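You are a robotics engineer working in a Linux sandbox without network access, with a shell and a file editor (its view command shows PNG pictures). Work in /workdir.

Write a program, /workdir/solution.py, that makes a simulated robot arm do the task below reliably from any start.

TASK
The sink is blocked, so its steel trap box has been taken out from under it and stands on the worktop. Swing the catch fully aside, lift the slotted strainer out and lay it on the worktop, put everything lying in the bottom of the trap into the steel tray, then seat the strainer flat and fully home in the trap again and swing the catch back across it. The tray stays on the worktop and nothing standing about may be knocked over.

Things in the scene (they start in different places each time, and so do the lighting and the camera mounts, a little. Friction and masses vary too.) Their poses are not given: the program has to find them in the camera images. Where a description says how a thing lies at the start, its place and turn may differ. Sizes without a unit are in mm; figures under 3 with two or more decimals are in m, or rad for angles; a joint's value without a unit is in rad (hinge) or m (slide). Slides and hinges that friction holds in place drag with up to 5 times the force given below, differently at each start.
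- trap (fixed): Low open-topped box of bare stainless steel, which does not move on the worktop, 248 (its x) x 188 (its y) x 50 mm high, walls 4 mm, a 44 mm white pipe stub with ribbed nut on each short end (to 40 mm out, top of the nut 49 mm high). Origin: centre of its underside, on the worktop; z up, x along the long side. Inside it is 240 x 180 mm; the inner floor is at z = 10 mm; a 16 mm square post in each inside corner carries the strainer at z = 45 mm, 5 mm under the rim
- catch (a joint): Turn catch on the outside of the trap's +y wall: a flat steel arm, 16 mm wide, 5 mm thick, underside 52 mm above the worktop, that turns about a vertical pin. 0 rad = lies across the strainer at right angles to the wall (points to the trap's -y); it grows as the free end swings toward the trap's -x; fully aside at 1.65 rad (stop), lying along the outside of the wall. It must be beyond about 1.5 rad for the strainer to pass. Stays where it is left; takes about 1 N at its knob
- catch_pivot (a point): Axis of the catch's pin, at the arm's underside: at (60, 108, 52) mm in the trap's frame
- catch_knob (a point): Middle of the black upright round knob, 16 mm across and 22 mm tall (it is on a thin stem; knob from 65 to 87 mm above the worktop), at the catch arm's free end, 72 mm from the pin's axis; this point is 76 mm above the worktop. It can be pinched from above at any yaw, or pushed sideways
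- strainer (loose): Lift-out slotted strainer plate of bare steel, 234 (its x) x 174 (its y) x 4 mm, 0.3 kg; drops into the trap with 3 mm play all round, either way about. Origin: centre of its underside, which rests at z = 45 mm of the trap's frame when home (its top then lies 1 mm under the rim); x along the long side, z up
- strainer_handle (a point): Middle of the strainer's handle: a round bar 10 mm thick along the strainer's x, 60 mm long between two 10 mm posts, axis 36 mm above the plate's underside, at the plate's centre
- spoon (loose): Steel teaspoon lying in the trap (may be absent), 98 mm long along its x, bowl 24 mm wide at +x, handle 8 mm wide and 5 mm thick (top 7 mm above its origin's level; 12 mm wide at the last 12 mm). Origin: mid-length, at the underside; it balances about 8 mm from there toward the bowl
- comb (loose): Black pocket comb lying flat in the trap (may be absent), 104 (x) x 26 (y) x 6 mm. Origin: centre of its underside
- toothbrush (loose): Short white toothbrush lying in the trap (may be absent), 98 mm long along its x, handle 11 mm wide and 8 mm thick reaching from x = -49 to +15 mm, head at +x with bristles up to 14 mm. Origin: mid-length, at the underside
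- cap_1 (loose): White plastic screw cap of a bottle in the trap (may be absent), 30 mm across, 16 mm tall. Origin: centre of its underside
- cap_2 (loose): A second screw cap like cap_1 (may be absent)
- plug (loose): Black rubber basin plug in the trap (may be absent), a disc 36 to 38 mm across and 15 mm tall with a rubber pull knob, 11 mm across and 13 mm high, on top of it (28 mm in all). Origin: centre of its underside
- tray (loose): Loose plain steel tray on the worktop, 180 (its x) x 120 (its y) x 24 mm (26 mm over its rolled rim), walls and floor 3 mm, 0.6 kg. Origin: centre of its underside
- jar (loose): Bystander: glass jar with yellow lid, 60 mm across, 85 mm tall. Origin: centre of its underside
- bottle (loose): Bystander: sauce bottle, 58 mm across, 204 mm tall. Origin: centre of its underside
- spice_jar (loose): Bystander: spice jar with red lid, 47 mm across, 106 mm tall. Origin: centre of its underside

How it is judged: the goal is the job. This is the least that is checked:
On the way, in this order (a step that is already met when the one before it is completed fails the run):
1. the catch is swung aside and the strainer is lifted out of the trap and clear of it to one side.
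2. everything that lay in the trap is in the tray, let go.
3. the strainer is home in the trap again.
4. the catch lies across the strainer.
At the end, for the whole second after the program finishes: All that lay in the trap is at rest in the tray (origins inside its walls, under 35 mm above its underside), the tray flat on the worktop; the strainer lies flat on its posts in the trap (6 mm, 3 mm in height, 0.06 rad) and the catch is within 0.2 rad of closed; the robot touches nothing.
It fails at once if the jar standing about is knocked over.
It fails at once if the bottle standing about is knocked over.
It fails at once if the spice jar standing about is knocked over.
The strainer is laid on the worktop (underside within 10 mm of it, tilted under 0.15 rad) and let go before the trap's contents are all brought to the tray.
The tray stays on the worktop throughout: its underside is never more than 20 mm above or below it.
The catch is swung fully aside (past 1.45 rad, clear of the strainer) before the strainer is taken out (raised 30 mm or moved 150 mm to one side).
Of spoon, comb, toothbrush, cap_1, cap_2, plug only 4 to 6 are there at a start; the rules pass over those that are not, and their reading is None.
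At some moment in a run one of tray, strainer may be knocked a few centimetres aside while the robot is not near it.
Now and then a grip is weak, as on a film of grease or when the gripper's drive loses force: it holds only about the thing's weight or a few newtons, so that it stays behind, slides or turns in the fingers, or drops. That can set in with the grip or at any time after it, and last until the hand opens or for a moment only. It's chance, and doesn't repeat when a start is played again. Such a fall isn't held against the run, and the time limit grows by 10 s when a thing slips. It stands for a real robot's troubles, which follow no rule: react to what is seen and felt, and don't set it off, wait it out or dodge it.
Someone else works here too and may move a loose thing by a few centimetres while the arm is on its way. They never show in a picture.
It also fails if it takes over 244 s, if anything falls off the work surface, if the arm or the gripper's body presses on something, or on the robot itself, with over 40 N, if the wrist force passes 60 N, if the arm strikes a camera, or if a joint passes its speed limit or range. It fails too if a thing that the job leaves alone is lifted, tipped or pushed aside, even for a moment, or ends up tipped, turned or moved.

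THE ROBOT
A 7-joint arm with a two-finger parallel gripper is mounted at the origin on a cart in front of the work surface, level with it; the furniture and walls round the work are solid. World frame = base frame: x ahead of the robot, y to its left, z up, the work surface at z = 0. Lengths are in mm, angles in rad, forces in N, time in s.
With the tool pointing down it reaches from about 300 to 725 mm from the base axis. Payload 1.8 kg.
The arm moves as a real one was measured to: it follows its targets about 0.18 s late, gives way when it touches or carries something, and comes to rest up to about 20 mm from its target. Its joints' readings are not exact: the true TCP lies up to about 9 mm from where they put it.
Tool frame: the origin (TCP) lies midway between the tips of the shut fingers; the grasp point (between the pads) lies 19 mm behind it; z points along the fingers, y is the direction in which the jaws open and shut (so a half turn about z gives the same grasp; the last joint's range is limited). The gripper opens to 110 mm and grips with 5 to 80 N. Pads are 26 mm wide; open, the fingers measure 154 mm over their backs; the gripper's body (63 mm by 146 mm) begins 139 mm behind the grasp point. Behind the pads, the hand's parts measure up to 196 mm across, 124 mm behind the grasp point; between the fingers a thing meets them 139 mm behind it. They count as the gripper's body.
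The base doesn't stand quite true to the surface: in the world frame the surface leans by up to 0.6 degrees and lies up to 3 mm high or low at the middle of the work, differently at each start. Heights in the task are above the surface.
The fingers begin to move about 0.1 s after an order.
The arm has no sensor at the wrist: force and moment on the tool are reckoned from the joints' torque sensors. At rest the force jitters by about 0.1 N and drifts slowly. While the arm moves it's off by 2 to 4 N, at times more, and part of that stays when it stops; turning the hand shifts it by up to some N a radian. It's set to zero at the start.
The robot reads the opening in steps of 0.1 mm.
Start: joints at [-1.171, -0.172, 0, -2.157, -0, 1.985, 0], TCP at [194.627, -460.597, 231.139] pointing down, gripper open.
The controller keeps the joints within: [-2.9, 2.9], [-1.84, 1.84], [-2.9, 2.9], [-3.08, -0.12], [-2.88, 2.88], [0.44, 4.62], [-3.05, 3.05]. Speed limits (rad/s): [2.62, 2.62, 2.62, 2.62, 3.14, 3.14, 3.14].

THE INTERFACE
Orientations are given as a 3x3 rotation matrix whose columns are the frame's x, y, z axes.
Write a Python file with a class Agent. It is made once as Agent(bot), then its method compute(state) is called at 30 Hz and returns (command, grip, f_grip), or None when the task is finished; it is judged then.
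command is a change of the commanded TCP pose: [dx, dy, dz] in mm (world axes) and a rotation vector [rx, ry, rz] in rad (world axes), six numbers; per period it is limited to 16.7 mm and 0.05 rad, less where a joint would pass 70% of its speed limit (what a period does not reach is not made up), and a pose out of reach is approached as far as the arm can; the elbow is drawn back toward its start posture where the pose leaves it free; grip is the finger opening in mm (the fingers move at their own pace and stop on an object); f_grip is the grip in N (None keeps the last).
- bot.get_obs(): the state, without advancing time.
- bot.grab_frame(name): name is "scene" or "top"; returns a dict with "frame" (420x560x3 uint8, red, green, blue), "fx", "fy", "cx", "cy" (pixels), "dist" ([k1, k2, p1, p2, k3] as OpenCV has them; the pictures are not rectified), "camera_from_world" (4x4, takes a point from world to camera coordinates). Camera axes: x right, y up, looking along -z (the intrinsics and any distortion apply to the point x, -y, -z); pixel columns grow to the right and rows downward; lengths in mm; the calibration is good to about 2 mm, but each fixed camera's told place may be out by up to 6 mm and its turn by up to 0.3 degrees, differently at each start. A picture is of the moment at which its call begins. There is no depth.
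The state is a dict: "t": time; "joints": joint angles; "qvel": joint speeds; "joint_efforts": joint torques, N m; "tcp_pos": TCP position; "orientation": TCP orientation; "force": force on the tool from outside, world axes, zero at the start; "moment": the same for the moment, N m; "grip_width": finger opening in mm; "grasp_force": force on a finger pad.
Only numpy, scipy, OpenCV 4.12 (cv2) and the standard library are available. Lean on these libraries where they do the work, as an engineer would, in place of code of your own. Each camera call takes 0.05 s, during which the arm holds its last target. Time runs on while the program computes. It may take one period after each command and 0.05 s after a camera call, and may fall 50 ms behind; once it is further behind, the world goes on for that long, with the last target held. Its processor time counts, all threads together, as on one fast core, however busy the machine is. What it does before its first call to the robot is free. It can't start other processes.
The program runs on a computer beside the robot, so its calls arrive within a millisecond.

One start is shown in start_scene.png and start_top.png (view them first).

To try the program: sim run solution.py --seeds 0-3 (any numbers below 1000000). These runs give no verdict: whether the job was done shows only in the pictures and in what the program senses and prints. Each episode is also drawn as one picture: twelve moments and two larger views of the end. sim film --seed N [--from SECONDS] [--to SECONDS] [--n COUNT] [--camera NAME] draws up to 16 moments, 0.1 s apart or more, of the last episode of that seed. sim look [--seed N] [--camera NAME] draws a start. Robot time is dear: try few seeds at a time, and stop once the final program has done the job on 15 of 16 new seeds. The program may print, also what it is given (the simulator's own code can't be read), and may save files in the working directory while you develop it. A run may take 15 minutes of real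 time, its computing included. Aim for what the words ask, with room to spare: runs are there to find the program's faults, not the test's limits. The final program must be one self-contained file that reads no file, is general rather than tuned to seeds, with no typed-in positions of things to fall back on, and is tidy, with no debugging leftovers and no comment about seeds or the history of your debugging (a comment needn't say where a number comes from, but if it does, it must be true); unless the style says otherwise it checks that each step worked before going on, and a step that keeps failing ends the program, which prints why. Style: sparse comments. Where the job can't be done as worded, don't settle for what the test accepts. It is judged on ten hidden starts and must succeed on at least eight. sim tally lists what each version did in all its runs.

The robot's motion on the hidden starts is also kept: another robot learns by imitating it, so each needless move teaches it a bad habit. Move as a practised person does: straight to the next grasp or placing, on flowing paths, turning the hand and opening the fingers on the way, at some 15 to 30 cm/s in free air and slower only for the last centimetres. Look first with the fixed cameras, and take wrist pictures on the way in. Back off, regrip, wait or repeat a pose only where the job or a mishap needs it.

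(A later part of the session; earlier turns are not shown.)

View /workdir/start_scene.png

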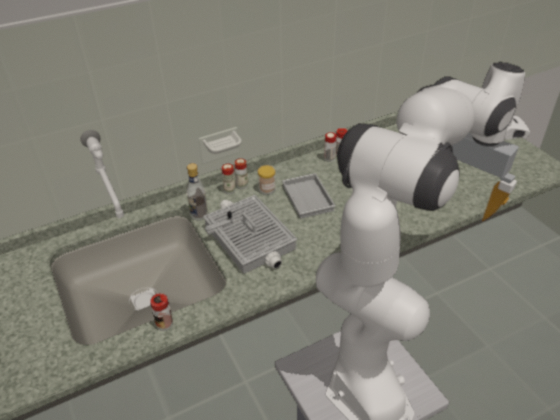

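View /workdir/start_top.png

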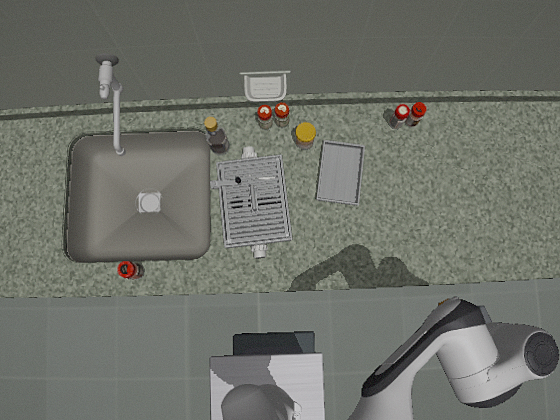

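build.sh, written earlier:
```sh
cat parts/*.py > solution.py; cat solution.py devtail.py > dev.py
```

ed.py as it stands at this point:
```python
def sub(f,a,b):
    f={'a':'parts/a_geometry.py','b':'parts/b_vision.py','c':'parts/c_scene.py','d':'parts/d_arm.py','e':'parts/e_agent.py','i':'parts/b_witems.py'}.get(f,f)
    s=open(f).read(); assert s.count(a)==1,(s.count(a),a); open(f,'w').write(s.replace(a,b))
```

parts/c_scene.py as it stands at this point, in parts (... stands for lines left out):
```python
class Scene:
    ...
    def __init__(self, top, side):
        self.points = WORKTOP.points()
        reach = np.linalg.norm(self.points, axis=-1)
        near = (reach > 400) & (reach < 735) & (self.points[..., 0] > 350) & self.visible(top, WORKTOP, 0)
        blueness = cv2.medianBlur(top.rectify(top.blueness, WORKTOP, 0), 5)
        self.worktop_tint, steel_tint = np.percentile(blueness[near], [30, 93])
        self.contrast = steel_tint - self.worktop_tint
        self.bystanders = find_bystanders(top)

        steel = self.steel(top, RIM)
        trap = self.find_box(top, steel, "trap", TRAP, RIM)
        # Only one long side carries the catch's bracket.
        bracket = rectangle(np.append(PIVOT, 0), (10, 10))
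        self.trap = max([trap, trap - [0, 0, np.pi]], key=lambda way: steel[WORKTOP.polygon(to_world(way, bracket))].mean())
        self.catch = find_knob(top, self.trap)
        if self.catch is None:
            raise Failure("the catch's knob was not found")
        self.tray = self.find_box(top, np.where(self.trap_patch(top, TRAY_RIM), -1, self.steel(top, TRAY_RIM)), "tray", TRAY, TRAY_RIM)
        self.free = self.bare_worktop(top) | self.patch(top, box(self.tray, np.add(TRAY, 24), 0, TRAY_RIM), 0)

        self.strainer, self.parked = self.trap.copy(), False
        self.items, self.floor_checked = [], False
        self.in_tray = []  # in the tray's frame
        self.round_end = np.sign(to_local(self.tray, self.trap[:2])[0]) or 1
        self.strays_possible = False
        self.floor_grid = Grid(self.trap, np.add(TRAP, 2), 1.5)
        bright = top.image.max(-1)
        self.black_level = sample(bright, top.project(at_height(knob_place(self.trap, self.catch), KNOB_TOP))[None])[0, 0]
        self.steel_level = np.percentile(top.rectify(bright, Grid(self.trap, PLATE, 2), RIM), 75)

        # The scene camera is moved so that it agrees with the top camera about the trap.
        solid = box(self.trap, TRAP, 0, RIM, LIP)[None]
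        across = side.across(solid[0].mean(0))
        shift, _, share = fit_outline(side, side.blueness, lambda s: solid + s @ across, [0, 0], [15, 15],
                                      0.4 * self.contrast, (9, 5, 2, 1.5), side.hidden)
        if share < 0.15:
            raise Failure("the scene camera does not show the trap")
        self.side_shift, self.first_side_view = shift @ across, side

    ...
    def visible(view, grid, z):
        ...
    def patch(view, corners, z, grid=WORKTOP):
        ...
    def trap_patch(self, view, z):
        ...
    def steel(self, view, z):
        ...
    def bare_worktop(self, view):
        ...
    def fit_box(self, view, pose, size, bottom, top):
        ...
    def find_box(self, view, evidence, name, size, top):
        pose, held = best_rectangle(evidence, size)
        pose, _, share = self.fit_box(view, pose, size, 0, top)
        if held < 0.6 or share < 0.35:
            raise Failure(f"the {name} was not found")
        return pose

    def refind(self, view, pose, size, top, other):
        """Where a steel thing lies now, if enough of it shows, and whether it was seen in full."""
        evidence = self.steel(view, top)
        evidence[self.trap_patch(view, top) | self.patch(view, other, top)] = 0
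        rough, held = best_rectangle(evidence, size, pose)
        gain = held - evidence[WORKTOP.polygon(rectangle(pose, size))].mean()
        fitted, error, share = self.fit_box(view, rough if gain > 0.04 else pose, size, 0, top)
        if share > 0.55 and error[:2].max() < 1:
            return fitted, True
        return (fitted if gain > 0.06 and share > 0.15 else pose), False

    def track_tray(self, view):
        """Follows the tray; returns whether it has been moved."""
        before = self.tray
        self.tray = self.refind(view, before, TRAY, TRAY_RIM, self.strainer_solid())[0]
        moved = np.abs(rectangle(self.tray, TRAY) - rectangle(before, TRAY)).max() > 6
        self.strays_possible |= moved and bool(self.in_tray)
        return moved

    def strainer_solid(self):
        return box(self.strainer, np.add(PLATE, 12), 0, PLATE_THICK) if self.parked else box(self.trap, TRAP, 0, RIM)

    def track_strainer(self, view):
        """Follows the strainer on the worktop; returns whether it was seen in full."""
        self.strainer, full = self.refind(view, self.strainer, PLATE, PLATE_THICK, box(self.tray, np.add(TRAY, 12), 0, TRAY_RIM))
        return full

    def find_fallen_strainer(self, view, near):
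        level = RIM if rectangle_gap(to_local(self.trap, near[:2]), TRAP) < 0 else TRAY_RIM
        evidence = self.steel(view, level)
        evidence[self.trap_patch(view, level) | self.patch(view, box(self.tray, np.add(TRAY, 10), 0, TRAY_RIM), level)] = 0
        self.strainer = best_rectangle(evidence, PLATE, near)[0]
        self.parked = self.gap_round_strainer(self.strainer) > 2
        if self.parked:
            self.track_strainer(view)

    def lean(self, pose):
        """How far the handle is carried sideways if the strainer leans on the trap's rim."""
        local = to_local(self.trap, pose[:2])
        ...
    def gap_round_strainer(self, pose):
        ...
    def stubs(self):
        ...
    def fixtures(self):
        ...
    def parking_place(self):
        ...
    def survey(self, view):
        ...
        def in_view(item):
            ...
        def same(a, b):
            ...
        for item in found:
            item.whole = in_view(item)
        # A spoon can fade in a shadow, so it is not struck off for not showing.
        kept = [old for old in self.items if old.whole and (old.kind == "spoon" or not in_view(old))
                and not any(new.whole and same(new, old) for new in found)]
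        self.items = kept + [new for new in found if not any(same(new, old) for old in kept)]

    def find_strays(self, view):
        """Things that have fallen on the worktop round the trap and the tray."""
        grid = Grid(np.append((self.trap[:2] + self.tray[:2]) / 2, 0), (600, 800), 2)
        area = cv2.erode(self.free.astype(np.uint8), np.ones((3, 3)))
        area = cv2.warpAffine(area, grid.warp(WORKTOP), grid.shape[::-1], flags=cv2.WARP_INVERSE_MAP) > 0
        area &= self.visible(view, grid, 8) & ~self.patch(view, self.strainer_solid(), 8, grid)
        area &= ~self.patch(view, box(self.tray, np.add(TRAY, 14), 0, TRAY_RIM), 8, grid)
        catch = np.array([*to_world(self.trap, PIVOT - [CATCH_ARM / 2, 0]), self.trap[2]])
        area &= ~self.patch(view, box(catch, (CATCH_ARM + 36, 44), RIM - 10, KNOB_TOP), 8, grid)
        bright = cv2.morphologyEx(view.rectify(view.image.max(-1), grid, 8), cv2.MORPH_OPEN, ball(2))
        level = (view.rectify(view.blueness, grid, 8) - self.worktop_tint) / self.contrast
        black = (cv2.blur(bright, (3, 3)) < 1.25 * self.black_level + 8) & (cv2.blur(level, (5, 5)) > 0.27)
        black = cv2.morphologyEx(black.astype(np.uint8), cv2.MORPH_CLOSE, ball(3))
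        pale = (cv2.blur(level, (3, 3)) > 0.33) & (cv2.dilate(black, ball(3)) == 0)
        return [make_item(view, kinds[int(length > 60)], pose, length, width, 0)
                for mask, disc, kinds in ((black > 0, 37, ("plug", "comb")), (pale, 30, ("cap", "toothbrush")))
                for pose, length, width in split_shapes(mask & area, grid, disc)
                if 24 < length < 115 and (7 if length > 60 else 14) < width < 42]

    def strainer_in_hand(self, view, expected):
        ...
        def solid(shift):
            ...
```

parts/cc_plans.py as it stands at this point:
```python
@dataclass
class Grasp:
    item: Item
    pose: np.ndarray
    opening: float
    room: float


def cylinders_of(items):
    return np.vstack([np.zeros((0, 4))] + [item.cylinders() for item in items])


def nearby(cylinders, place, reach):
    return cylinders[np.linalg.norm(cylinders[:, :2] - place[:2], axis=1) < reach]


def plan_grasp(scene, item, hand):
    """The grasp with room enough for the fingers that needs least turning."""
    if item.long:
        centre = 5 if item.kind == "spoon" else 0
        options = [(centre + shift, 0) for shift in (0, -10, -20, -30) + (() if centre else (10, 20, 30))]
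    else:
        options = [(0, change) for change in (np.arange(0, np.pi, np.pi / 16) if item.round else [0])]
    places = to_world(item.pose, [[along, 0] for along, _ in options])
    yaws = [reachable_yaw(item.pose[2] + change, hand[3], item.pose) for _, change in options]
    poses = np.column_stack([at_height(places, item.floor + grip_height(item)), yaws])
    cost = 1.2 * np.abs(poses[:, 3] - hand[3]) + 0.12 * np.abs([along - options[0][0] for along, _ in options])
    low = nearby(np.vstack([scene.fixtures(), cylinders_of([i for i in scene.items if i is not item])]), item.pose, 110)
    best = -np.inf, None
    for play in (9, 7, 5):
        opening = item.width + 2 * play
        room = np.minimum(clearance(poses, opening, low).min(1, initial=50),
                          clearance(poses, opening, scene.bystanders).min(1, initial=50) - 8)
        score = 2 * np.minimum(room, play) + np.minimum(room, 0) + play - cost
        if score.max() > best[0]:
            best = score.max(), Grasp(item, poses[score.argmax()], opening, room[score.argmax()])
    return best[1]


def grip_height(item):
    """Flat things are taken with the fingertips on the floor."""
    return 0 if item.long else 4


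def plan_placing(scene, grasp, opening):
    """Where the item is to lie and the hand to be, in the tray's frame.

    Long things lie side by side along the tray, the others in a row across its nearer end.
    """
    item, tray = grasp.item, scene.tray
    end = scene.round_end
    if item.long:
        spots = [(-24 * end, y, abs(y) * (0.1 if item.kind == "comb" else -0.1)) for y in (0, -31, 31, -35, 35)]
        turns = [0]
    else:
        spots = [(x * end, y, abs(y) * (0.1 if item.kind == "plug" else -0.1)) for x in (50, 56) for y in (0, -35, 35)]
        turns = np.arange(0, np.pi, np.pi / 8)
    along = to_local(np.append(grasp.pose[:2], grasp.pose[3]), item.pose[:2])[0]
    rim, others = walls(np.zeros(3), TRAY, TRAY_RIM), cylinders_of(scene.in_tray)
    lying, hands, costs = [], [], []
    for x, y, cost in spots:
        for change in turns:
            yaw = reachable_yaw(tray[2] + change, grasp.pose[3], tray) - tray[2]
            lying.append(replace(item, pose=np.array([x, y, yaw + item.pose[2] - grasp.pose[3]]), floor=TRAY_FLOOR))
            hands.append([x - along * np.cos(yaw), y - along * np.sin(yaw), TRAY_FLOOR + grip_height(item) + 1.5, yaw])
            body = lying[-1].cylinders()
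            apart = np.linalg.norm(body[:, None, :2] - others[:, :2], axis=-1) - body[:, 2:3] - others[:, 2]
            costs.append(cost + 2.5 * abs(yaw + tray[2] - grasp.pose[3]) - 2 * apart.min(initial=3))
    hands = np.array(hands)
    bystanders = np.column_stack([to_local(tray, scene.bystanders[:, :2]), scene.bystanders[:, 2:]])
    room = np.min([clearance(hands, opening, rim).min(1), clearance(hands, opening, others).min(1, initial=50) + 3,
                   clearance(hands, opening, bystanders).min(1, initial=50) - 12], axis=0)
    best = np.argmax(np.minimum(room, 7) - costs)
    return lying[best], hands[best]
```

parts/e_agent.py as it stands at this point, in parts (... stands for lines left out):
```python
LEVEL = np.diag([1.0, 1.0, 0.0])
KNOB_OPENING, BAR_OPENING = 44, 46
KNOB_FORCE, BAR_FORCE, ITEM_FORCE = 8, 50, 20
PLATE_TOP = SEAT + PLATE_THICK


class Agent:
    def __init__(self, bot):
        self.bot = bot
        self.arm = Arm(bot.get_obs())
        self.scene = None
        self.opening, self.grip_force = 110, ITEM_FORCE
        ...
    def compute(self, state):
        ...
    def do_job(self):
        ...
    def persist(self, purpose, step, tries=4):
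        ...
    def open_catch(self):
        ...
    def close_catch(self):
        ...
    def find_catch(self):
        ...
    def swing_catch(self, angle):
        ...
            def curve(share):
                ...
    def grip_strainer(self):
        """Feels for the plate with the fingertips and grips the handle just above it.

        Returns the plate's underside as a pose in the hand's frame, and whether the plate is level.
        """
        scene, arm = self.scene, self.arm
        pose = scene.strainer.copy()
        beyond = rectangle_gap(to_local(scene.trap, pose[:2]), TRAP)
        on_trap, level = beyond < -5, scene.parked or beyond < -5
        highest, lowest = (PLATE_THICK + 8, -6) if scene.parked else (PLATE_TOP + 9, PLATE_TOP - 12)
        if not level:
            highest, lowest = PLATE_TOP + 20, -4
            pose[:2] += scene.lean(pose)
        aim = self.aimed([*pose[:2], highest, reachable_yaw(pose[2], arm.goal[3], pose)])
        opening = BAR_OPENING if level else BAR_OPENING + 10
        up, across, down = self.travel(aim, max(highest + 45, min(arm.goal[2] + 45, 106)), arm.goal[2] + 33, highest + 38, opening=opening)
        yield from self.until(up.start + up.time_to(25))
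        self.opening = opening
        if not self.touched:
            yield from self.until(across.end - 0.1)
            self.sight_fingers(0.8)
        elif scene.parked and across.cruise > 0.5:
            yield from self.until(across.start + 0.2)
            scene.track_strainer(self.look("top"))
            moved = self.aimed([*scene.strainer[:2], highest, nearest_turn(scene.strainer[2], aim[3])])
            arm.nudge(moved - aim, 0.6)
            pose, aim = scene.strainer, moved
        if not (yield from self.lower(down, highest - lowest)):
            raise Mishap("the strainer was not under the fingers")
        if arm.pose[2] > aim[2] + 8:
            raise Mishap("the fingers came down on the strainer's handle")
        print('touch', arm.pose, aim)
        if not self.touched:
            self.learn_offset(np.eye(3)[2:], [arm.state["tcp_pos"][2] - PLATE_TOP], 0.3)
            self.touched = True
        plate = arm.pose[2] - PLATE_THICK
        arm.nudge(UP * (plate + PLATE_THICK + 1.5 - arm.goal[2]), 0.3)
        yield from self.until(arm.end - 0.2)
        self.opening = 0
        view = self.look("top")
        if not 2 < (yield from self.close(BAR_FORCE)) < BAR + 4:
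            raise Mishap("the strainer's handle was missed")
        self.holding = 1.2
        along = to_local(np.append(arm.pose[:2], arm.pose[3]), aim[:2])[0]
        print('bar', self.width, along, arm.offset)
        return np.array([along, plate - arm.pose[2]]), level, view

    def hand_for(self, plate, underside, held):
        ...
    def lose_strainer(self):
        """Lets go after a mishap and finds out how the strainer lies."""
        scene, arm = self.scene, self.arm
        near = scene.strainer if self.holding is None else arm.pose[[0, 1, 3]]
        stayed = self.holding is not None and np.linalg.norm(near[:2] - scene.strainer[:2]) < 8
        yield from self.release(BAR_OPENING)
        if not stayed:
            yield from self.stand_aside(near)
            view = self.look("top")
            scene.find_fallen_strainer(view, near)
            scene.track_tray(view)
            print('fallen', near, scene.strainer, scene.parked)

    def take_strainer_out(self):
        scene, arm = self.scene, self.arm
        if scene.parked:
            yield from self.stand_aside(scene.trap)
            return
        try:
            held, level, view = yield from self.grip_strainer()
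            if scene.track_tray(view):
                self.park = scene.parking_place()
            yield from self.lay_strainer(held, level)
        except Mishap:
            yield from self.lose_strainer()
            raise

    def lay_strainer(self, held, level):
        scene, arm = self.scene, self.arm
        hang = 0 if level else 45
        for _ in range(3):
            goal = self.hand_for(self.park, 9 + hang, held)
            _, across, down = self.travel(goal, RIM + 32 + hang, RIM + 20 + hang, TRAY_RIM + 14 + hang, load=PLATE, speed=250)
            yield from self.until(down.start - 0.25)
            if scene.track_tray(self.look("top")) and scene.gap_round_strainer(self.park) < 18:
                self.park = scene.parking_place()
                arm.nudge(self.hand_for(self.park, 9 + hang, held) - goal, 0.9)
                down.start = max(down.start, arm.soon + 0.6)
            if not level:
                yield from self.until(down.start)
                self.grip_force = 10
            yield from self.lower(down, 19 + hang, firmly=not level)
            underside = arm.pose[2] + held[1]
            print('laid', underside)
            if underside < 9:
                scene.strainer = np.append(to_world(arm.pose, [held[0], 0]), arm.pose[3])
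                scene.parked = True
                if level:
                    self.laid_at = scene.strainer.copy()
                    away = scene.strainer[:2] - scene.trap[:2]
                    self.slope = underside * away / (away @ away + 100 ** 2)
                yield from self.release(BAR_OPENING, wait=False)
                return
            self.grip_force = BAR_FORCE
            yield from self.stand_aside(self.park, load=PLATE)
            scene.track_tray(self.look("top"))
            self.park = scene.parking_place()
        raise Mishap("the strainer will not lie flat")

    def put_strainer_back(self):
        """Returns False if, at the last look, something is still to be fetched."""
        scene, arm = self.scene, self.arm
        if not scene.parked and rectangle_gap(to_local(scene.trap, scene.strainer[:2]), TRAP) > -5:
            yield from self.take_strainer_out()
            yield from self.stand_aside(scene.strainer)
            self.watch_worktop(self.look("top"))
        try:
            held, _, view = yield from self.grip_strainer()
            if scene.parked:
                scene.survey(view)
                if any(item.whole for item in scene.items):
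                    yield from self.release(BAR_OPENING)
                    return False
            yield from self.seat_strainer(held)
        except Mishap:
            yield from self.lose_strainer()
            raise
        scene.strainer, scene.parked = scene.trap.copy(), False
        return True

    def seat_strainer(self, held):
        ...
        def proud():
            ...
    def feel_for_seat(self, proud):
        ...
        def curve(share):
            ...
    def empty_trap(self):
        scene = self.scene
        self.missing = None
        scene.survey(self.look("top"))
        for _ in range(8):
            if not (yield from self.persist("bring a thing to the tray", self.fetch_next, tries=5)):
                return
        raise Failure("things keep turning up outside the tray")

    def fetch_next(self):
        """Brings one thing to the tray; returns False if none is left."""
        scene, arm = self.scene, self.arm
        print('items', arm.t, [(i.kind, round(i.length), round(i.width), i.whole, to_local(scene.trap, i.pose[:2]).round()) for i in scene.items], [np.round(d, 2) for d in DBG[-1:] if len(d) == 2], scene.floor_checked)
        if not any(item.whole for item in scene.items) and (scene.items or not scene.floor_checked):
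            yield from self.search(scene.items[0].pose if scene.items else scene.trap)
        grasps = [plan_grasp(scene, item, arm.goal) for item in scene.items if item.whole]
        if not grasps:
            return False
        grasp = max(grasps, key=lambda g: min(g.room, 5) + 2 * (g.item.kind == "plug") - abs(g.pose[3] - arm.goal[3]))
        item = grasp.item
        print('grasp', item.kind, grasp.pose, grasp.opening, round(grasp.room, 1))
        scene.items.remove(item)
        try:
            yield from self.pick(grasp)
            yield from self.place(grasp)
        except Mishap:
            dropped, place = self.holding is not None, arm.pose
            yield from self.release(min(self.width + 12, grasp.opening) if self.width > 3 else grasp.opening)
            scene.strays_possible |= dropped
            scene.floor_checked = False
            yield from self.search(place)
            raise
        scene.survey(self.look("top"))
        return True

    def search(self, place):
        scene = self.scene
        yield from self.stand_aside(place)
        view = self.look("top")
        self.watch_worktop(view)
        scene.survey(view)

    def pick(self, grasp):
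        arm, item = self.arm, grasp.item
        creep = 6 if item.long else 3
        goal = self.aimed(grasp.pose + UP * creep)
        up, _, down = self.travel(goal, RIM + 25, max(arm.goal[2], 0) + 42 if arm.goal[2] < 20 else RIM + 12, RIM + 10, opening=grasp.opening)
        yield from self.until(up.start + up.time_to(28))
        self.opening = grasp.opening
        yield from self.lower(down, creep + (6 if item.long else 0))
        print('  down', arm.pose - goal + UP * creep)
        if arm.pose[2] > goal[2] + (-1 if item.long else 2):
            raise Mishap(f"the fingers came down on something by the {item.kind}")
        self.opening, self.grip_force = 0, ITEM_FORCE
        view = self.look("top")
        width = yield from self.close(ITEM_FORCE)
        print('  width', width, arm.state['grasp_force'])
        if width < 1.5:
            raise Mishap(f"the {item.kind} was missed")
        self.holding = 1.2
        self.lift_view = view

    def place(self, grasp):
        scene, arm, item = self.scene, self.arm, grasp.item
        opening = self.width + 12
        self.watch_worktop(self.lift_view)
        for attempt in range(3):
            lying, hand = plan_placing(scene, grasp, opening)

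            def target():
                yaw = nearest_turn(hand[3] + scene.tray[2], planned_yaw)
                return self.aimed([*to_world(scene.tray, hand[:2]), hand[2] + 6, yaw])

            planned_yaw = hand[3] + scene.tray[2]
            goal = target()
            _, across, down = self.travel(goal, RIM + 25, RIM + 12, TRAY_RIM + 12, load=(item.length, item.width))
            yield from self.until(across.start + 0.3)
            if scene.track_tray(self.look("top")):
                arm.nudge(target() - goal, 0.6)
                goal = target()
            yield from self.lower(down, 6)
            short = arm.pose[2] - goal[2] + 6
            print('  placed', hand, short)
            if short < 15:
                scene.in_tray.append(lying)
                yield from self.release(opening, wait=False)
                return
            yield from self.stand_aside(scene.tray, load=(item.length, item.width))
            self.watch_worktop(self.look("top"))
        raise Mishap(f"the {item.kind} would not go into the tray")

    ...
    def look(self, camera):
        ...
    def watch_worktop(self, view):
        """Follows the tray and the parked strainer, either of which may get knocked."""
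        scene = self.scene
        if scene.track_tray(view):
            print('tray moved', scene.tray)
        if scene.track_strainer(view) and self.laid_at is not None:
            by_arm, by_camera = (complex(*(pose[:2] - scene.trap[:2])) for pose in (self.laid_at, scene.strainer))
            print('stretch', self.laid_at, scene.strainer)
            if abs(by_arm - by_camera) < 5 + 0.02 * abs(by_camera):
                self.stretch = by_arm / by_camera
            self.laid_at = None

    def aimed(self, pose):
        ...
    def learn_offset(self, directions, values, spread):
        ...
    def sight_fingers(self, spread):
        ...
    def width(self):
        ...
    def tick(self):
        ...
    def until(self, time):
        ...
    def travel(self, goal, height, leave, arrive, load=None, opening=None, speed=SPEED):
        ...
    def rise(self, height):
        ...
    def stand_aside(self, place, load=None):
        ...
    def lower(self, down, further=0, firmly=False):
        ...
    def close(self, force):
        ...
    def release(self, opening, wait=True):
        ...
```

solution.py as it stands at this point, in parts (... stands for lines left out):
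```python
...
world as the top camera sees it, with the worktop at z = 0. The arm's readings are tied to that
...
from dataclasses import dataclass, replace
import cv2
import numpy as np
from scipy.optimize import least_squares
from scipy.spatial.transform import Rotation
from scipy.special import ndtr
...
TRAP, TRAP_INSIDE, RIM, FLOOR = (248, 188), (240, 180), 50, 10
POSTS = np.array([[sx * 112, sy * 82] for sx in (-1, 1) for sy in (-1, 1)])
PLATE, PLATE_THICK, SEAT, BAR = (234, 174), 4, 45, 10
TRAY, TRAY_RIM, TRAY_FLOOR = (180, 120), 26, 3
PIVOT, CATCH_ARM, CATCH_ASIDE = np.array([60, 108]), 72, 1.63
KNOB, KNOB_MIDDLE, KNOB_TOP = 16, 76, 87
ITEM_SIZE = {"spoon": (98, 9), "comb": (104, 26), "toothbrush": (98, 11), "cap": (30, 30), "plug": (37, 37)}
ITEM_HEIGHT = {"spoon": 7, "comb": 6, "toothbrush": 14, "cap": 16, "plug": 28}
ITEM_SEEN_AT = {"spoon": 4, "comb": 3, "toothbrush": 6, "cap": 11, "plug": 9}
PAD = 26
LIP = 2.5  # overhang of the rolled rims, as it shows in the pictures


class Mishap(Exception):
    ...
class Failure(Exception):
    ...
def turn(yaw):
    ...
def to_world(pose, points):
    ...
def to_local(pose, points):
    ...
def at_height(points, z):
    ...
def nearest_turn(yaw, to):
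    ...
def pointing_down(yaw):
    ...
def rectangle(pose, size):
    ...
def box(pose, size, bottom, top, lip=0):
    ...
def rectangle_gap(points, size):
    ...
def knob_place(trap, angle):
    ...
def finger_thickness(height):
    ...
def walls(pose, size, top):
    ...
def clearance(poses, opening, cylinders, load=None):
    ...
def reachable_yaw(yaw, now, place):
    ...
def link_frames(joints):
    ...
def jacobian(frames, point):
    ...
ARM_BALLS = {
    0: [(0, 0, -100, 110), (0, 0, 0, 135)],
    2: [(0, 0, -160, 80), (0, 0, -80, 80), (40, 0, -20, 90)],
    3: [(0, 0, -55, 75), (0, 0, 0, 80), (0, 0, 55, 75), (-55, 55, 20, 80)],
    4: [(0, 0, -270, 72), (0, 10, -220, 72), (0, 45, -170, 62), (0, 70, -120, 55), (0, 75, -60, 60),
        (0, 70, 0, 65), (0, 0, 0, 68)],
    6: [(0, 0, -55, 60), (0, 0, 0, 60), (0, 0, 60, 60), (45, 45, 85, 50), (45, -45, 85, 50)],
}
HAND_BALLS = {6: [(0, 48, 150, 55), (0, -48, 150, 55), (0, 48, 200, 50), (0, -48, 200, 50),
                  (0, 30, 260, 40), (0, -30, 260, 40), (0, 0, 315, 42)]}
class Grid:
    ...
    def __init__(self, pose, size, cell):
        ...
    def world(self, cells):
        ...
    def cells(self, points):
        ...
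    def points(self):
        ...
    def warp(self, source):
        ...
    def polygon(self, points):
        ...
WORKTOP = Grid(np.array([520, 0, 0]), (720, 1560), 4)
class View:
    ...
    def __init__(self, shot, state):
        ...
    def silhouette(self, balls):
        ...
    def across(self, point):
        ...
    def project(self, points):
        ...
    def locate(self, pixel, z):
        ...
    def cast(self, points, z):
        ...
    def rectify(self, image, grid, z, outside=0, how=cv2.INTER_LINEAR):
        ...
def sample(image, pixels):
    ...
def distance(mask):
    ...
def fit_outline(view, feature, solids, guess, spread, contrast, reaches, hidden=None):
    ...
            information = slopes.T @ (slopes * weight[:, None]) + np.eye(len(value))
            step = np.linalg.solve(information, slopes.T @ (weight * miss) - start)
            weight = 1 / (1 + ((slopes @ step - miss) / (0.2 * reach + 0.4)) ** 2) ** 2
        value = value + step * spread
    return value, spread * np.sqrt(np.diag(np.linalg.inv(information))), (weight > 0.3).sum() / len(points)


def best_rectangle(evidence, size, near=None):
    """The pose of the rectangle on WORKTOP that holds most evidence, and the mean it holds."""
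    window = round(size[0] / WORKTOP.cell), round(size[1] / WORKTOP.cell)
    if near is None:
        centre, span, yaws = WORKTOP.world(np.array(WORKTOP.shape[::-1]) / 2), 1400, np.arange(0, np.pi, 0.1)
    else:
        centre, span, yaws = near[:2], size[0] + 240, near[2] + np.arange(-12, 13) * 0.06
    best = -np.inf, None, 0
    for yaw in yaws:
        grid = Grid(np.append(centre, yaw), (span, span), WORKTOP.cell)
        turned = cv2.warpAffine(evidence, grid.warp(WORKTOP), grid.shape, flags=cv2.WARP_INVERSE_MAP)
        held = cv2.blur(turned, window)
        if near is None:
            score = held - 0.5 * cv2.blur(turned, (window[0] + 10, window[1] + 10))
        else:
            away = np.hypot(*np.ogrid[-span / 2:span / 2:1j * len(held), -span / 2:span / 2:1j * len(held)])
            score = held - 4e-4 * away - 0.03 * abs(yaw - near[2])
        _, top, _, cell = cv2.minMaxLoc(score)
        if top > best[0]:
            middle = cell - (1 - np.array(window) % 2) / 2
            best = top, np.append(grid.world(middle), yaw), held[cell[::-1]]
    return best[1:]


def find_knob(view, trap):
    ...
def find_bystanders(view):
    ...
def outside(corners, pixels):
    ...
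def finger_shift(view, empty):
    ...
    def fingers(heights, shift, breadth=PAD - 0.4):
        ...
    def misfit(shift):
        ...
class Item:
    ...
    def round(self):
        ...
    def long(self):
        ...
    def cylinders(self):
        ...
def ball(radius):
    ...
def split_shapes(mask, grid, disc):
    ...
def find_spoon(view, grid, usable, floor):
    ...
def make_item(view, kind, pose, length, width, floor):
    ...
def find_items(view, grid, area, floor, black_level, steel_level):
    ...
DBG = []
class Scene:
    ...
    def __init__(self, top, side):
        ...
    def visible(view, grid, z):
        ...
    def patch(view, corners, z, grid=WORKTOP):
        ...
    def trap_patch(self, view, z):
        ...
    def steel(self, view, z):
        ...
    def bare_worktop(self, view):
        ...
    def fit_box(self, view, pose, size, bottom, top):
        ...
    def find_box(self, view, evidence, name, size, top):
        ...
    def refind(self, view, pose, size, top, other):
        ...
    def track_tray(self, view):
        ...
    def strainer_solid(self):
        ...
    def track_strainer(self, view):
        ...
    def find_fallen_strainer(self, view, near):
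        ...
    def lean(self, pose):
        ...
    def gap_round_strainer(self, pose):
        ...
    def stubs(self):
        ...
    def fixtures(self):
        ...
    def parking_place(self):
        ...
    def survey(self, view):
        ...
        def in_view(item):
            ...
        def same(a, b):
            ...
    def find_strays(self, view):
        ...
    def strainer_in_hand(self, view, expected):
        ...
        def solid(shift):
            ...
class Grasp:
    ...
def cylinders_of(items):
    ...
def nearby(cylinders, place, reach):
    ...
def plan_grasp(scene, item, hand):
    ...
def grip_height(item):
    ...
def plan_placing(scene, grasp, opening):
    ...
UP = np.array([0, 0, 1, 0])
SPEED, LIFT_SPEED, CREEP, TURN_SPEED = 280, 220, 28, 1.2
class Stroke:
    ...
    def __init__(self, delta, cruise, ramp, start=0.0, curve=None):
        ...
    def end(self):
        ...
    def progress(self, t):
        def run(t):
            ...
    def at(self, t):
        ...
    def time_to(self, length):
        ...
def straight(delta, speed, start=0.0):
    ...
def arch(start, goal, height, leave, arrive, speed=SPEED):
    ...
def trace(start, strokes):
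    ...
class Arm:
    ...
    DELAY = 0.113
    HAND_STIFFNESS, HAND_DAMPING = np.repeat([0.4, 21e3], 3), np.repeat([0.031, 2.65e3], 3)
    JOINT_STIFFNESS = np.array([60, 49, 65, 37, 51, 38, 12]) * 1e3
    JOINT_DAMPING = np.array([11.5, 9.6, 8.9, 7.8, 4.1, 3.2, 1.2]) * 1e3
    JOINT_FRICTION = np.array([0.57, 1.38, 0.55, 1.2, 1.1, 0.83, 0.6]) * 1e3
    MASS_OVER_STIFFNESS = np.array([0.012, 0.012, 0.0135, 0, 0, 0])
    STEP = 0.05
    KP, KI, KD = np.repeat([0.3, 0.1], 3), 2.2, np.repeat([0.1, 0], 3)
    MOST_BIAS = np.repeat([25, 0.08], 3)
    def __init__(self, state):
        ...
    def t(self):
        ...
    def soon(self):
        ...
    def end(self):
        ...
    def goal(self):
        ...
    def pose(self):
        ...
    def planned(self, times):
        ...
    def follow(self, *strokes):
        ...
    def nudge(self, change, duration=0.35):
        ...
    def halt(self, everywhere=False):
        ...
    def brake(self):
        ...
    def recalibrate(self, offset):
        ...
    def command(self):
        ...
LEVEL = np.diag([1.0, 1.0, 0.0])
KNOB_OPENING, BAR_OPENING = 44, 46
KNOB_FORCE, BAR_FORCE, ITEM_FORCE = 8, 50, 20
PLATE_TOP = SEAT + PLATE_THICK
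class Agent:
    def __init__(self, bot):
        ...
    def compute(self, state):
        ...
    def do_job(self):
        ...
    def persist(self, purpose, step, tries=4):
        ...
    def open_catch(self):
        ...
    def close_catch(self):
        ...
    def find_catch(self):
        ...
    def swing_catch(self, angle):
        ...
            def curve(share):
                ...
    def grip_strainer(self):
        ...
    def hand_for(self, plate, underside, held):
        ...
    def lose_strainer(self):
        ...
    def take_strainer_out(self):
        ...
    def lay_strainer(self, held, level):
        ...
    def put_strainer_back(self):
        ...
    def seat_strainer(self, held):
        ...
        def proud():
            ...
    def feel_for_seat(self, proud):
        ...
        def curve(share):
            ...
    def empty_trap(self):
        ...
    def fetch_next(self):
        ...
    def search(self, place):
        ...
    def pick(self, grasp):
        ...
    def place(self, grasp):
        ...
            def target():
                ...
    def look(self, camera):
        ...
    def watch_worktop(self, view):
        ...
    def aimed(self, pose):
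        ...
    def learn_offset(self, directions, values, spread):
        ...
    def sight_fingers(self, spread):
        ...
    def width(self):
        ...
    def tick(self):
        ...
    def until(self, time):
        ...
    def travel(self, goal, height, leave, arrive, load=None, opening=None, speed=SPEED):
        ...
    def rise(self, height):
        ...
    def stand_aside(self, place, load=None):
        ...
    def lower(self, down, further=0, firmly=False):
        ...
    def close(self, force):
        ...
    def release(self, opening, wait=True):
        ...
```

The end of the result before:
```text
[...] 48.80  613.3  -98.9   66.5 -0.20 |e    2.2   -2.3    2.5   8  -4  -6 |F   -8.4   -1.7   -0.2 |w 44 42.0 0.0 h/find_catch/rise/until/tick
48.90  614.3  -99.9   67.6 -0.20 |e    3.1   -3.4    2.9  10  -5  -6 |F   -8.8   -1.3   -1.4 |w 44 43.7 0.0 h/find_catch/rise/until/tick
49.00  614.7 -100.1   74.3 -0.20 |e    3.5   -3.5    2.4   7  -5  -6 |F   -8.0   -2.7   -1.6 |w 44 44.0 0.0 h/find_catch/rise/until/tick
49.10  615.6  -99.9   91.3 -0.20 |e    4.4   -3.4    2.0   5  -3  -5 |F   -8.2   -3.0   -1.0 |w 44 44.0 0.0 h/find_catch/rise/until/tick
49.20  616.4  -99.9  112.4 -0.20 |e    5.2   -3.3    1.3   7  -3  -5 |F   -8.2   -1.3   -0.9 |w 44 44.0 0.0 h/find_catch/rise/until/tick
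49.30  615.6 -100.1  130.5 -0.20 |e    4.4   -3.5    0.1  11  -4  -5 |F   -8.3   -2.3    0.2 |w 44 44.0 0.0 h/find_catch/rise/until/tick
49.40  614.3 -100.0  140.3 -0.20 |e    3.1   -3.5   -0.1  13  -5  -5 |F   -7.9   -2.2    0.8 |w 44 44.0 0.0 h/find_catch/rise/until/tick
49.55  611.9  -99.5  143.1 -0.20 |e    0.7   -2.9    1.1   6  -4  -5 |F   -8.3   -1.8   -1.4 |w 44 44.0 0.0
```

```bash
cd /workdir; python3 - <<'E'
from ed import sub
sub('b','def best_rectangle(evidence, size, near=None):','def best_rectangle(evidence, size, near=None, reach=120):')
sub('b','near[:2], size[0] + 240, near[2] + np.arange(-12, 13) * 0.06','near[:2], size[0] + 2 * reach, near[2] + np.arange(-reach, reach + 1, 10) * 0.006')
sub('b','''            score = held - 4e-4 * away - 0.03 * abs(yaw - near[2])''','''            score = np.where(away < reach, held - 4e-4 * away - 0.03 * abs(yaw - near[2]), -9)''')
s=open('parts/c_scene.py').read()
a=s.index('    def refind(');b=s.index('    def find_fallen_strainer')
s=s[:a]+'''    def refind(self, view, pose, size, top, other):
        """Where a steel thing lies now, whether it has moved, and whether enough shows to be sure."""
        evidence = self.steel(view, top) * self.free
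        evidence[self.trap_patch(view, top) | self.patch(view, other, top)] = 0
        there = evidence[WORKTOP.polygon(rectangle(pose, size))]
        gone = np.mean(there < -0.95) > 0.04
        rough, held = best_rectangle(evidence, size, pose, 250 if gone else 50)
        moved = gone or held - there.mean() > 0.06
        fitted, error, share = self.fit_box(view, rough if moved else pose, size, 0, top)
        sure = share > 0.3 and error[:2].max() < 1.2 and error[2] < 0.012
        if not (sure or moved):
            return pose, False, False
        return fitted, np.abs(rectangle(fitted, size) - rectangle(pose, size)).max() > 7, sure

    def track_tray(self, view):
        """Follows the tray; returns whether it has been moved."""
        self.tray, moved, sure = self.refind(view, self.tray, TRAY, TRAY_RIM, self.strainer_solid())
        self.tray_sure = sure or (self.tray_sure and not moved)
        self.strays_possible |= moved and bool(self.in_tray)
        if moved: print('tray moved', self.tray, sure)
        return moved

    def track_strainer(self, view):
        """Follows the strainer on the worktop; returns whether it has been moved."""
        tray = box(self.tray, np.add(TRAY, 12), 0, TRAY_RIM)
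        self.strainer, moved, sure = self.refind(view, self.strainer, PLATE, PLATE_THICK, tray)
        self.strainer_sure = sure or (self.strainer_sure and not moved)
        if moved: print('strainer moved', self.strainer, sure)
        return moved

    def strainer_solid(self):
        return box(self.strainer, np.add(PLATE, 12), 0, PLATE_THICK) if self.parked else box(self.trap, TRAP, 0, RIM)

'''+s[b:]
s=s.replace("self.strainer, self.parked = self.trap.copy(), False\n","self.strainer, self.parked = self.trap.copy(), False\n        self.tray_sure = self.strainer_sure = True\n")
a=s.index('    def find_strays')
s=s[:a]+'''    def find_in_tray(self, view, kind):
        """Notes a thing of that kind in the tray beyond those put there; returns whether there is one."""
        grid = Grid(self.tray, TRAY, 1.5)
        area = self.patch(view, at_height(rectangle(self.tray, np.subtract(TRAY, 12)), TRAY_RIM), TRAY_FLOOR + 8, grid)
        area &= self.patch(view, at_height(rectangle(self.tray, np.subtract(TRAY, 8)), TRAY_FLOOR), TRAY_FLOOR + 8, grid)
        area &= self.visible(view, grid, TRAY_FLOOR + 8)
        if area.mean() < 0.4:
            return False
        known = [item for item in self.in_tray if item.kind == kind]
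        found = [replace(item, pose=np.append(to_local(self.tray, item.pose[:2]), item.pose[2] - self.tray[2]))
                 for item in find_items(view, grid, area, TRAY_FLOOR, self.black_level, self.steel_level) if item.kind == kind]
        if len(found) > len(known):
            self.in_tray = [item for item in self.in_tray if item.kind != kind] + found
        return len(found) > len(known)

'''+s[a:]
open('parts/c_scene.py','w').write(s)
sub('parts/cc_plans.py','(0.1 if item.kind == "comb" else -0.1)','(0.25 if item.kind == "comb" else -0.25)')

s=open('parts/e_agent.py').read()
a=s.index('        aim = self.aimed([*pose[:2], highest');b=s.index('        if not (yield from self.lower(down, highest')
s=s[:a]+'''        aim = self.aimed([*pose[:2], highest, reachable_yaw(pose[2], arm.goal[3], pose)])
        opening = BAR_OPENING if level else BAR_OPENING + 10
        leave = min(arm.goal[2] + 34, 98)
        up, across, down = self.travel(aim, max(highest + 48, leave + 10), leave, highest + 38, opening=opening)
        yield from self.until(up.start + up.time_to(25))
        self.opening = opening
        if not self.touched:
            yield from self.until(across.end - 0.1)
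            self.sight_fingers(0.8)
        elif scene.parked:
            yield from self.until(across.start + 0.2)
            if scene.track_strainer(self.look("top")):
                arm.brake()
                raise Mishap("the strainer has been moved")
'''+s[b:]
s=s.replace("on_trap, level = beyond < -5, scene.parked or beyond < -5","level = scene.parked or beyond < -5")
s=s.replace("if not 2 < (yield from self.close(BAR_FORCE))","if not EMPTY < (yield from self.close(BAR_FORCE))").replace("self.holding = 1.2","self.holding = EMPTY").replace("if width < 1.5:","if width < EMPTY:")
s=s.replace("PLATE_TOP = SEAT + PLATE_THICK\n","PLATE_TOP = SEAT + PLATE_THICK\nEMPTY = 1.2  # the fingers give a little, so a thing reads some millimetres thinner than it is\n")
a=s.index('            yield from self.until(down.start - 0.25)');b=s.index('            if not level:\n                yield from self.until(down.start)')
s=s[:a]+'''            yield from self.until(down.start - 0.25)
            if scene.track_tray(self.look("top")) and scene.gap_round_strainer(self.park) < 15:
                arm.brake()
                yield from self.until(arm.end)
                self.park = scene.parking_place()
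                continue
'''+s[b:]
s=s.replace('''                scene.parked = True
''','''                scene.parked, scene.strainer_sure = True, False
''')
s=s.replace('''            yield from self.take_strainer_out()
            yield from self.stand_aside(scene.strainer)
            self.watch_worktop(self.look("top"))
''','''            yield from self.take_strainer_out()
        if scene.parked and not scene.strainer_sure:
            yield from self.search(scene.strainer)
''')
a=s.index('        scene.items.remove(item)');b=s.index('    def pick(')
s=s[:a]+'''        scene.items.remove(item)
        try:
            yield from self.pick(grasp)
            yield from self.place(grasp)
        except Mishap:
            yield from self.find_again(grasp)
            raise
        scene.survey(self.look("top"))
        return True

    def find_again(self, grasp):
        """Lets go after a mishap and looks for the thing, from both sides if need be."""
        scene, item = self.scene, grasp.item
        carried, place, count = self.holding is not None, self.arm.pose, len(scene.items)
        yield from self.release(grasp.opening)
        scene.strays_possible |= carried
        scene.floor_checked = False
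        for spot in (place, scene.tray, scene.trap):
            view = yield from self.search(spot)
            if not carried or len(scene.items) > count or scene.find_in_tray(view, item.kind):
                return
        if rectangle_gap(to_local(scene.tray, place[:2]), TRAY) > 0:
            raise Failure(f"the {item.kind} fell and cannot be seen")

    def search(self, place):
        yield from self.stand_aside(place)
        view = self.look("top")
        self.watch_worktop(view)
        self.scene.survey(view)
        return view

'''+s[b:]
a=s.index('        for attempt in range(3):\n            lying');b=s.index('    # Seeing')
s=s[:a]+'''        load = item.length, item.width
        for _ in range(4):
            if not scene.tray_sure:
                yield from self.stand_aside(scene.tray, load)
                scene.track_tray(self.look("top"))
            lying, hand = plan_placing(scene, grasp, opening)
            goal = self.aimed([*to_world(scene.tray, hand[:2]), hand[2] + 6, hand[3] + scene.tray[2]])
            _, across, down = self.travel(goal, RIM + 25, RIM + 12, TRAY_RIM + 12, load=load)
            yield from self.until(across.start + 0.3)
            if scene.track_tray(self.look("top")):
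                arm.brake()
                continue
            yield from self.lower(down, 6)
            short = arm.pose[2] - goal[2] + 6
            print('  placed', hand, short)
            if short < 15:
                scene.in_tray.append(lying)
                yield from self.release(opening, wait=False)
                return
            scene.in_tray.append(lying)  # something is in the way there
            scene.tray_sure = False
        raise Mishap(f"the {item.kind} would not go into the tray")

'''+s[b:]
a=s.index("        if scene.track_tray(view):\n            print('tray");b=s.index("            by_arm, by_camera")
s=s[:a]+'''        scene.track_tray(view)
        scene.track_strainer(view)
        if scene.strainer_sure and self.laid_at is not None:
'''+s[b:]
s=s.replace("        self.missing = None\n","")
s=s.replace('''            scene.in_tray.append(lying)  # something is in the way there
''','''            scene.in_tray.append(replace(lying, kind="obstacle"))
''')
open('parts/e_agent.py','w').write(s)
sub('a','"cap": 16, "plug": 28}','"cap": 16, "plug": 28, "obstacle": 28}')
E
sh build.sh; sim run dev.py --seeds 1,5,11,20 2>&1 | sed 's/array//g;s/, dtype=float32//g;s/np.float64//g'
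```

```text
seed 1: ran (51.11 s, 0.26 s of it while the program computed)
  peaks (forces smoothed over 0.04 s; joint_speed as a share of its limit): {'wrist_N': 13.91, 'joint_speed': 0.51}
  printed:
    knob 13.818 [-18.9  108.81] 1.5810840685711838 [ 9.45 -9.08  1.3   0.  ]
    touch [545.19 -57.79  51.39   0.17] [544.61 -59.44  58.     0.18]
    bar 6.063000000000001 -1.8167975307427298 [ 8.63 -8.75  3.66  0.  ]
    laid 0.6498315765445435
    items 10.225 [('plug', 37, 37, True, ([-68.,  51.])), ('comb', 104, 26, False, ([ 69., -26.])), ('cap', 30, 30, True, ([69., 51.])), ('toothbrush', 75, 11, False, ([  2., -22.])), ('spoon', 98, 9, False, ([-75., -32.]))] [([0.76, 0.99])] False
    grasp plug [468.51 -21.52  14.    -1.37] 47 5.9
      down [-2.62 -1.81 -1.07  0.  ]
      width 32.994 19.999951827339828
    stretch [ 694.44 -295.51   -0.8 ] [ 695.54 -292.43   -0.8 ]
      placed [50.    0.    8.5  -2.75] -0.8937314835919707
    items 15.4083 [('comb', 104, 26, True, ([ 67., -35.])), ('cap', 30, 30, True, ([69., 51.])), ('toothbrush', 98, 11, True, ([  3., -32.])), ('spoon', 98, 9, True, ([-75., -32.]))] [([0.98, 2.07])] True
    grasp toothbrush [553.55 -90.78  10.    -1.29] 29 18.0
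      down [-1.94 -1.11 -0.76  0.  ]
      width 8.742 20.447422965662554
      placed [-24.   -31.     4.5   -3.14] 0.032821743915961044
    items 20.5917 [('comb', 104, 26, True, ([ 67., -35.])), ('cap', 30, 30, True, ([69., 51.])), ('spoon', 98, 9, True, ([-75., -32.]))] [([0.99, 2.04])] True
    grasp comb [616.82 -91.81  10.    -1.53] 40 7.0
      down [-1.44 -0.53 -0.72  0.  ]
      width 23.547 20.570376405667048
      placed [-34.    -0.     4.5   -3.14] -0.2447278848989578
    items 26.0417 [('cap', 30, 30, True, ([69., 51.])), ('spoon', 98, 9, True, ([-75., -32.]))] [([0.98, 2.01])] True
    grasp spoon [475.92 -99.78  10.    -1.43] 23 6.7
      down [-2.47 -0.66 -0.36 -0.  ]
      width 5.4990000000000006 20.444295778870583
      placed [-19.    31.     4.5   -3.14] -0.3360171697702983
    items 31.3917 [('cap', 30, 30, True, ([69., 51.]))] [] True
    grasp cap [603.48   3.27  14.    -1.37] 44 6.0
      down [-1.93 -1.25 -0.93 -0.  ]
      width 26.649 20.00018474733224
      placed [ 50.   -35.     8.5   -1.57] -0.8717213509117752
    items 37.1417 [] [] True
    touch [ 694.24 -296.58    4.18   -0.81] [ 694.47 -295.51   12.57   -0.8 ]
    bar 6.063000000000001 -0.6180131471755375 [ 8.63 -8.75  3.66  0.  ]
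    inhand (([ 8.83,  0.99, -2.56]), ([2.2 , 1.26, 1.85]), (0.2585034013605442)) [550.33 -67.58 107.13   0.17]
    seat -0.6570632924084165 [-4.8   0.13]
    knob 13.818 [59.18 34.31] 0.011084310203558621 [ 8.63 -8.75  3.66  0.  ]
    46.8 s, while trying to close the catch: the catch stands at 0.17 rad
    knob 13.818 [56.04 33.96] 0.05339210129505565 [ 8.63 -8.75  3.66  0.  ]
    log 190734
seed 5: ran (58.28 s, 0.28 s of it while the program computed)
  peaks (forces smoothed over 0.04 s; joint_speed as a share of its limit): {'wrist_N': 12.53, 'joint_speed': 0.53}; upsets: ['strainer knocked at 52.0 s']
  printed:
    knob 13.818 [-19.19 108.23] 1.5737286403309134 [12.56 -2.58  1.42  0.  ]
    touch [614.09 -28.25  50.94  -0.09] [613.87 -29.47  58.    -0.09]
    bar 6.063000000000001 -2.284166255740871 [11.49 -1.79  3.29  0.  ]
    laid -2.5574708616912853
    items 10.4 [('plug', 37, 37, True, ([ 2., 50.])), ('comb', 104, 26, True, ([ 67., -30.])), ('cap', 30, 30, True, ([62., 52.])), ('cap', 30, 30, True, ([-68.,  54.]))] [] False
    grasp plug [619.78  19.71  14.    -1.57] 51 6.7
      down [-2.26 -1.06 -0.25  0.01]
      width 32.853 19.994062380865216
    stretch [ 466.2  -236.05   -0.09] [ 466.52 -232.08   -0.1 ]
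      placed [50.    0.    8.5  -2.75] 0.27589994668808693
    items 15.9167 [('comb', 104, 26, True, ([ 67., -30.])), ('cap', 30, 30, True, ([-68.,  54.])), ('cap', 30, 30, True, ([63., 52.])), ('toothbrush', 98, 11, True, ([-76., -69.]))] [] True
    grasp cap [680.84  17.11  14.    -1.96] 48 6.4
      down [ 0.1  -0.7  -0.73 -0.01]
      width 26.649 19.995485544204712
      placed [ 50.   -35.     8.5   -1.57] 0.2858688875682329
    items 22.0667 [('comb', 104, 26, True, ([ 67., -30.])), ('cap', 30, 30, True, ([-69.,  54.])), ('toothbrush', 98, 11, True, ([-78., -68.]))] [] True
    grasp cap [550.21  29.92  14.    -1.57] 44 6.0
      down [-0.89 -1.77 -0.89 -0.  ]
      width 26.649 19.99872274696827
      placed [50.   35.    8.5  -1.57] 0.09268055922007434
    items 28.15 [('comb', 104, 26, True, ([ 67., -30.])), ('toothbrush', 98, 11, True, ([-74., -69.]))] [] True
    grasp comb [678.16 -65.58  10.    -1.7 ] 40 5.4
      down [ 0.43 -1.17  0.86  0.  ]
      width 23.547 19.99834656715393
      placed [-24.     0.     4.5   -3.14] 0.3670722821972703
    items 33.7 [('toothbrush', 98, 11, True, ([-76., -68.]))] [] True
    grasp toothbrush [532.14 -90.44  10.    -0.55] 29 -8.2
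      down [ 0.48  1.88 19.76 -0.  ]
    39.0 s, while trying to bring a thing to the tray: the fingers came down on something by the toothbrush
    items 39.05 [('toothbrush', 98, 11, True, ([-75., -68.]))] [] True
    grasp toothbrush [524.   -85.71  10.    -0.53] 25 -6.9
      down [ 2.15  2.81  6.83 -0.  ]
    43.6 s, while trying to bring a thing to the tray: the fingers came down on something by the toothbrush
    items 43.6 [('toothbrush', 98, 11, True, ([-75., -68.]))] [] True
    grasp toothbrush [524.07 -85.61  10.    -0.53] 25 -6.9
      down [2.07 2.65 6.56 0.  ]
    48.1 s, while trying to bring a thing to the tray: the fingers came down on something by the toothbrush
    items 48.15 [('toothbrush', 83, 29, True, ([-82., -67.]))] [] True
    grasp toothbrush [526.52 -88.64  10.    -0.59] 38.54039768778609 -8.8
      down [-0.06 -1.23 31.19  0.  ]
    strainer moved [ 482.88 -270.94   -0.1 ] True
    52.4 s, while trying to bring a thing to the tray: the fingers came down on something by the toothbrush
    items 52.3667 [('toothbrush', 98, 11, True, ([-76., -68.]))] [] True
    grasp toothbrush [523.85 -85.42  10.    -0.52] 29 -7.6
      down [2.47 3.53 9.19 0.  ]
    56.9 s, while trying to bring a thing to the tray: the fingers came down on something by the toothbrush
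    Stopped: could not bring a thing to the tray: the fingers came down on something by the toothbrush
    log 192640
seed 11: ran (47.44 s, 0.24 s of it while the program computed)
  peaks (forces smoothed over 0.04 s; joint_speed as a share of its limit): {'wrist_N': 9.72, 'joint_speed': 0.55}; upsets: ['strainer knocked at 20.9 s']
  printed:
    knob 13.818 [-18.91 107.85] 1.568832224954631 [14.04 -2.73  1.59  0.  ]
    touch [609.59 -43.1   48.43  -0.19] [609.32 -44.04  58.    -0.19]
    bar 6.063000000000001 -0.32520110915030376 [13.11 -3.15  1.1   0.  ]
    laid 1.9034744927965823
    items 11.6833 [('plug', 37, 37, True, ([ 1., 50.])), ('cap', 30, 30, True, ([-69.,  51.])), ('cap', 30, 30, True, ([63., 50.])), ('spoon', 98, 9, True, ([ 69., -35.]))] [([0.8 , 1.66])] True
    grasp plug [619.36   4.78  14.     1.37] 51 7.8
      down [-0.84 -0.71 -1.21 -0.  ]
      width 32.994 20.000134280417114
    stretch [ 479.79 -523.16   -0.19] [ 485.83 -520.18   -0.2 ]
      placed [50.   0.   8.5  0. ] -1.6713647839016632
    items 17.2 [('cap', 30, 30, True, ([-69.,  51.])), ('cap', 30, 30, True, ([63., 51.])), ('spoon', 98, 9, True, ([ 69., -35.]))] [([0.79, 1.67])] True
    grasp cap [551.05  18.75  14.     1.37] 44 6.0
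      down [-2.07 -0.96 -0.69 -0.  ]
      width 26.649 19.990168293588795
      placed [ 50.   -35.     8.5   -1.57] -1.4893888700837303
    items 21.95 [('cap', 30, 30, True, ([63., 51.])), ('spoon', 98, 9, True, ([ 69., -35.]))] [([0.78, 1.68])] True
    grasp spoon [671.22 -86.69  10.    -1.67] 27 10.4
      down [-1.55 -0.36  0.54  0.01]
      width 5.4990000000000006 20.00042751431465
    strainer moved [ 536.6  -507.45   -0.19] True
      placed [-19.    31.     4.5   -3.14] -0.5823476656222653
    items 27.4 [('cap', 30, 30, True, ([62., 50.]))] [] True
    grasp cap [679.95  -6.08  14.    -1.77] 48 6.7
      down [-2.37  0.11  0.77  0.  ]
      width 26.649 19.980276968562976
      placed [50.   35.    8.5  -1.57] -1.8204413187879522
    items 32.5833 [] [([0.31, 0.48])] True
    touch [ 529.56 -509.78    6.31   -0.2 ] [ 531.09 -510.83   13.72   -0.19]
    bar 6.063000000000001 0.39969803987094366 [13.11 -3.15  1.1   0.  ]
    inhand (([ 1.64, -0.07,  0.92]), ([3.46, 0.98, 2.49]), (0.18518518518518517)) [608.42 -54.31 107.18  -0.19]
    seat 2.2499025595568867 [ 1.39 -0.38]
    knob 13.818 [57.09 36.97] 0.040973274431566585 [13.11 -3.15  1.1   0.  ]
    43.1 s, while trying to close the catch: the catch stands at 0.18 rad
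    knob 13.818 [53.58 36.88] 0.0899684127081863 [13.11 -3.15  1.1   0.  ]
    log 191548
seed 20: ran (45.58 s, 0.22 s of it while the program computed)
  peaks (forces smoothed over 0.04 s; joint_speed as a share of its limit): {'wrist_N': 9.2, 'joint_speed': 0.41}; upsets: ['tray was moved 26 mm at 11.3 s']
  printed:
    knob 13.818 [-19.2  105.31] 1.536895625255744 [12.55  0.26  1.27  0.  ]
    6.1 s, while trying to open the catch: the catch stopped short
    knob 13.818 [-11.57 107.45] 1.5631294718166897 [12.55  0.26  1.27  0.  ]
    touch [549.87 -76.85  52.35   0.01] [549.95 -77.47  58.     0.01]
    bar 6.063000000000001 -1.7284346341356365 [8.41 2.53 4.57 0.  ]
    tray moved [ 509.3  -375.85    2.28] True
    laid 4.259718337151934
    items 13.775 [('comb', 104, 26, True, ([-71., -30.])), ('cap', 30, 30, True, ([ 0., 51.])), ('cap', 30, 30, True, ([-66.,  52.])), ('toothbrush', 98, 11, True, ([ 64., -32.]))] [([0.38, 0.67])] True
    grasp cap [549.9  -26.48  14.    -1.18] 48 9.3
      down [-1.42 -1.13 -0.22  0.  ]
      width 26.649 19.999171283998294
    strainer moved [ 465.81 -610.67   -0.19] True
    stretch [ 458.06 -608.58   -0.19] [ 465.81 -610.67   -0.19]
      placed [50.    0.    8.5  -3.53] -1.411987864151719
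    items 19.625 [('comb', 104, 26, True, ([-71., -30.])), ('cap', 30, 30, True, ([-67.,  52.])), ('toothbrush', 98, 11, True, ([ 64., -32.]))] [([0.4 , 0.74])] True
    grasp cap [482.54 -26.62  14.    -1.57] 48 6.0
      down [-2.52 -1.49 -0.67 -0.  ]
      width 24.957000000000004 19.996458822861314
      placed [ 50.   -35.     8.5   -4.71] -1.18304127688622
    items 24.375 [('comb', 104, 26, True, ([-71., -30.])), ('toothbrush', 98, 11, True, ([ 64., -32.]))] [([0.42, 0.7 ])] True
    grasp toothbrush [ 614.   -109.13   10.     -1.58] 29 14.7
      down [-0.87  0.04 -0.55 -0.01]
      width 7.755000000000001 20.287103514492628
      placed [-24.   -31.     4.5   -3.14] -0.8610869456382417
    items 28.8583 [('comb', 104, 26, True, ([-71., -30.]))] [([0.44, 0.74])] True
    grasp comb [ 478.99 -108.63   10.     -1.44] 44 2.0
      down [-2.03 -0.08 -2.58 -0.  ]
      width 21.996000000000002 20.54079488189018
      placed [-24.     0.     4.5   -3.14] -0.9079174395655141
    items 33.575 [] [([0.41, 0.7 ])] True
    touch [ 457.79 -607.21    8.02   -0.2 ] [ 458.02 -608.53   16.12   -0.19]
    bar 2.8200000000000003 -0.3016207734425302 [8.41 2.53 4.57 0.  ]
    inhand (([ 1.15, -0.29,  1.13]), ([2.42, 1.15, 1.96]), (0.2937062937062937)) [548.23 -87.51  98.37   0.01]
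    seat -0.508554498212547 [ 0.09 -1.23]
    knob 13.536000000000001 [59.12 36.33] 0.012325568059119888 [8.41 2.53 4.57 0.  ]
    log 195166
seed 1 drawn, picture: /workdir/pics/film_39_1.png
seed 5 drawn, picture: /workdir/pics/film_39_5.png
seed 11 drawn, picture: /workdir/pics/film_39_11.png
seed 20 drawn, picture: /workdir/pics/film_39_20.png
4 run
```

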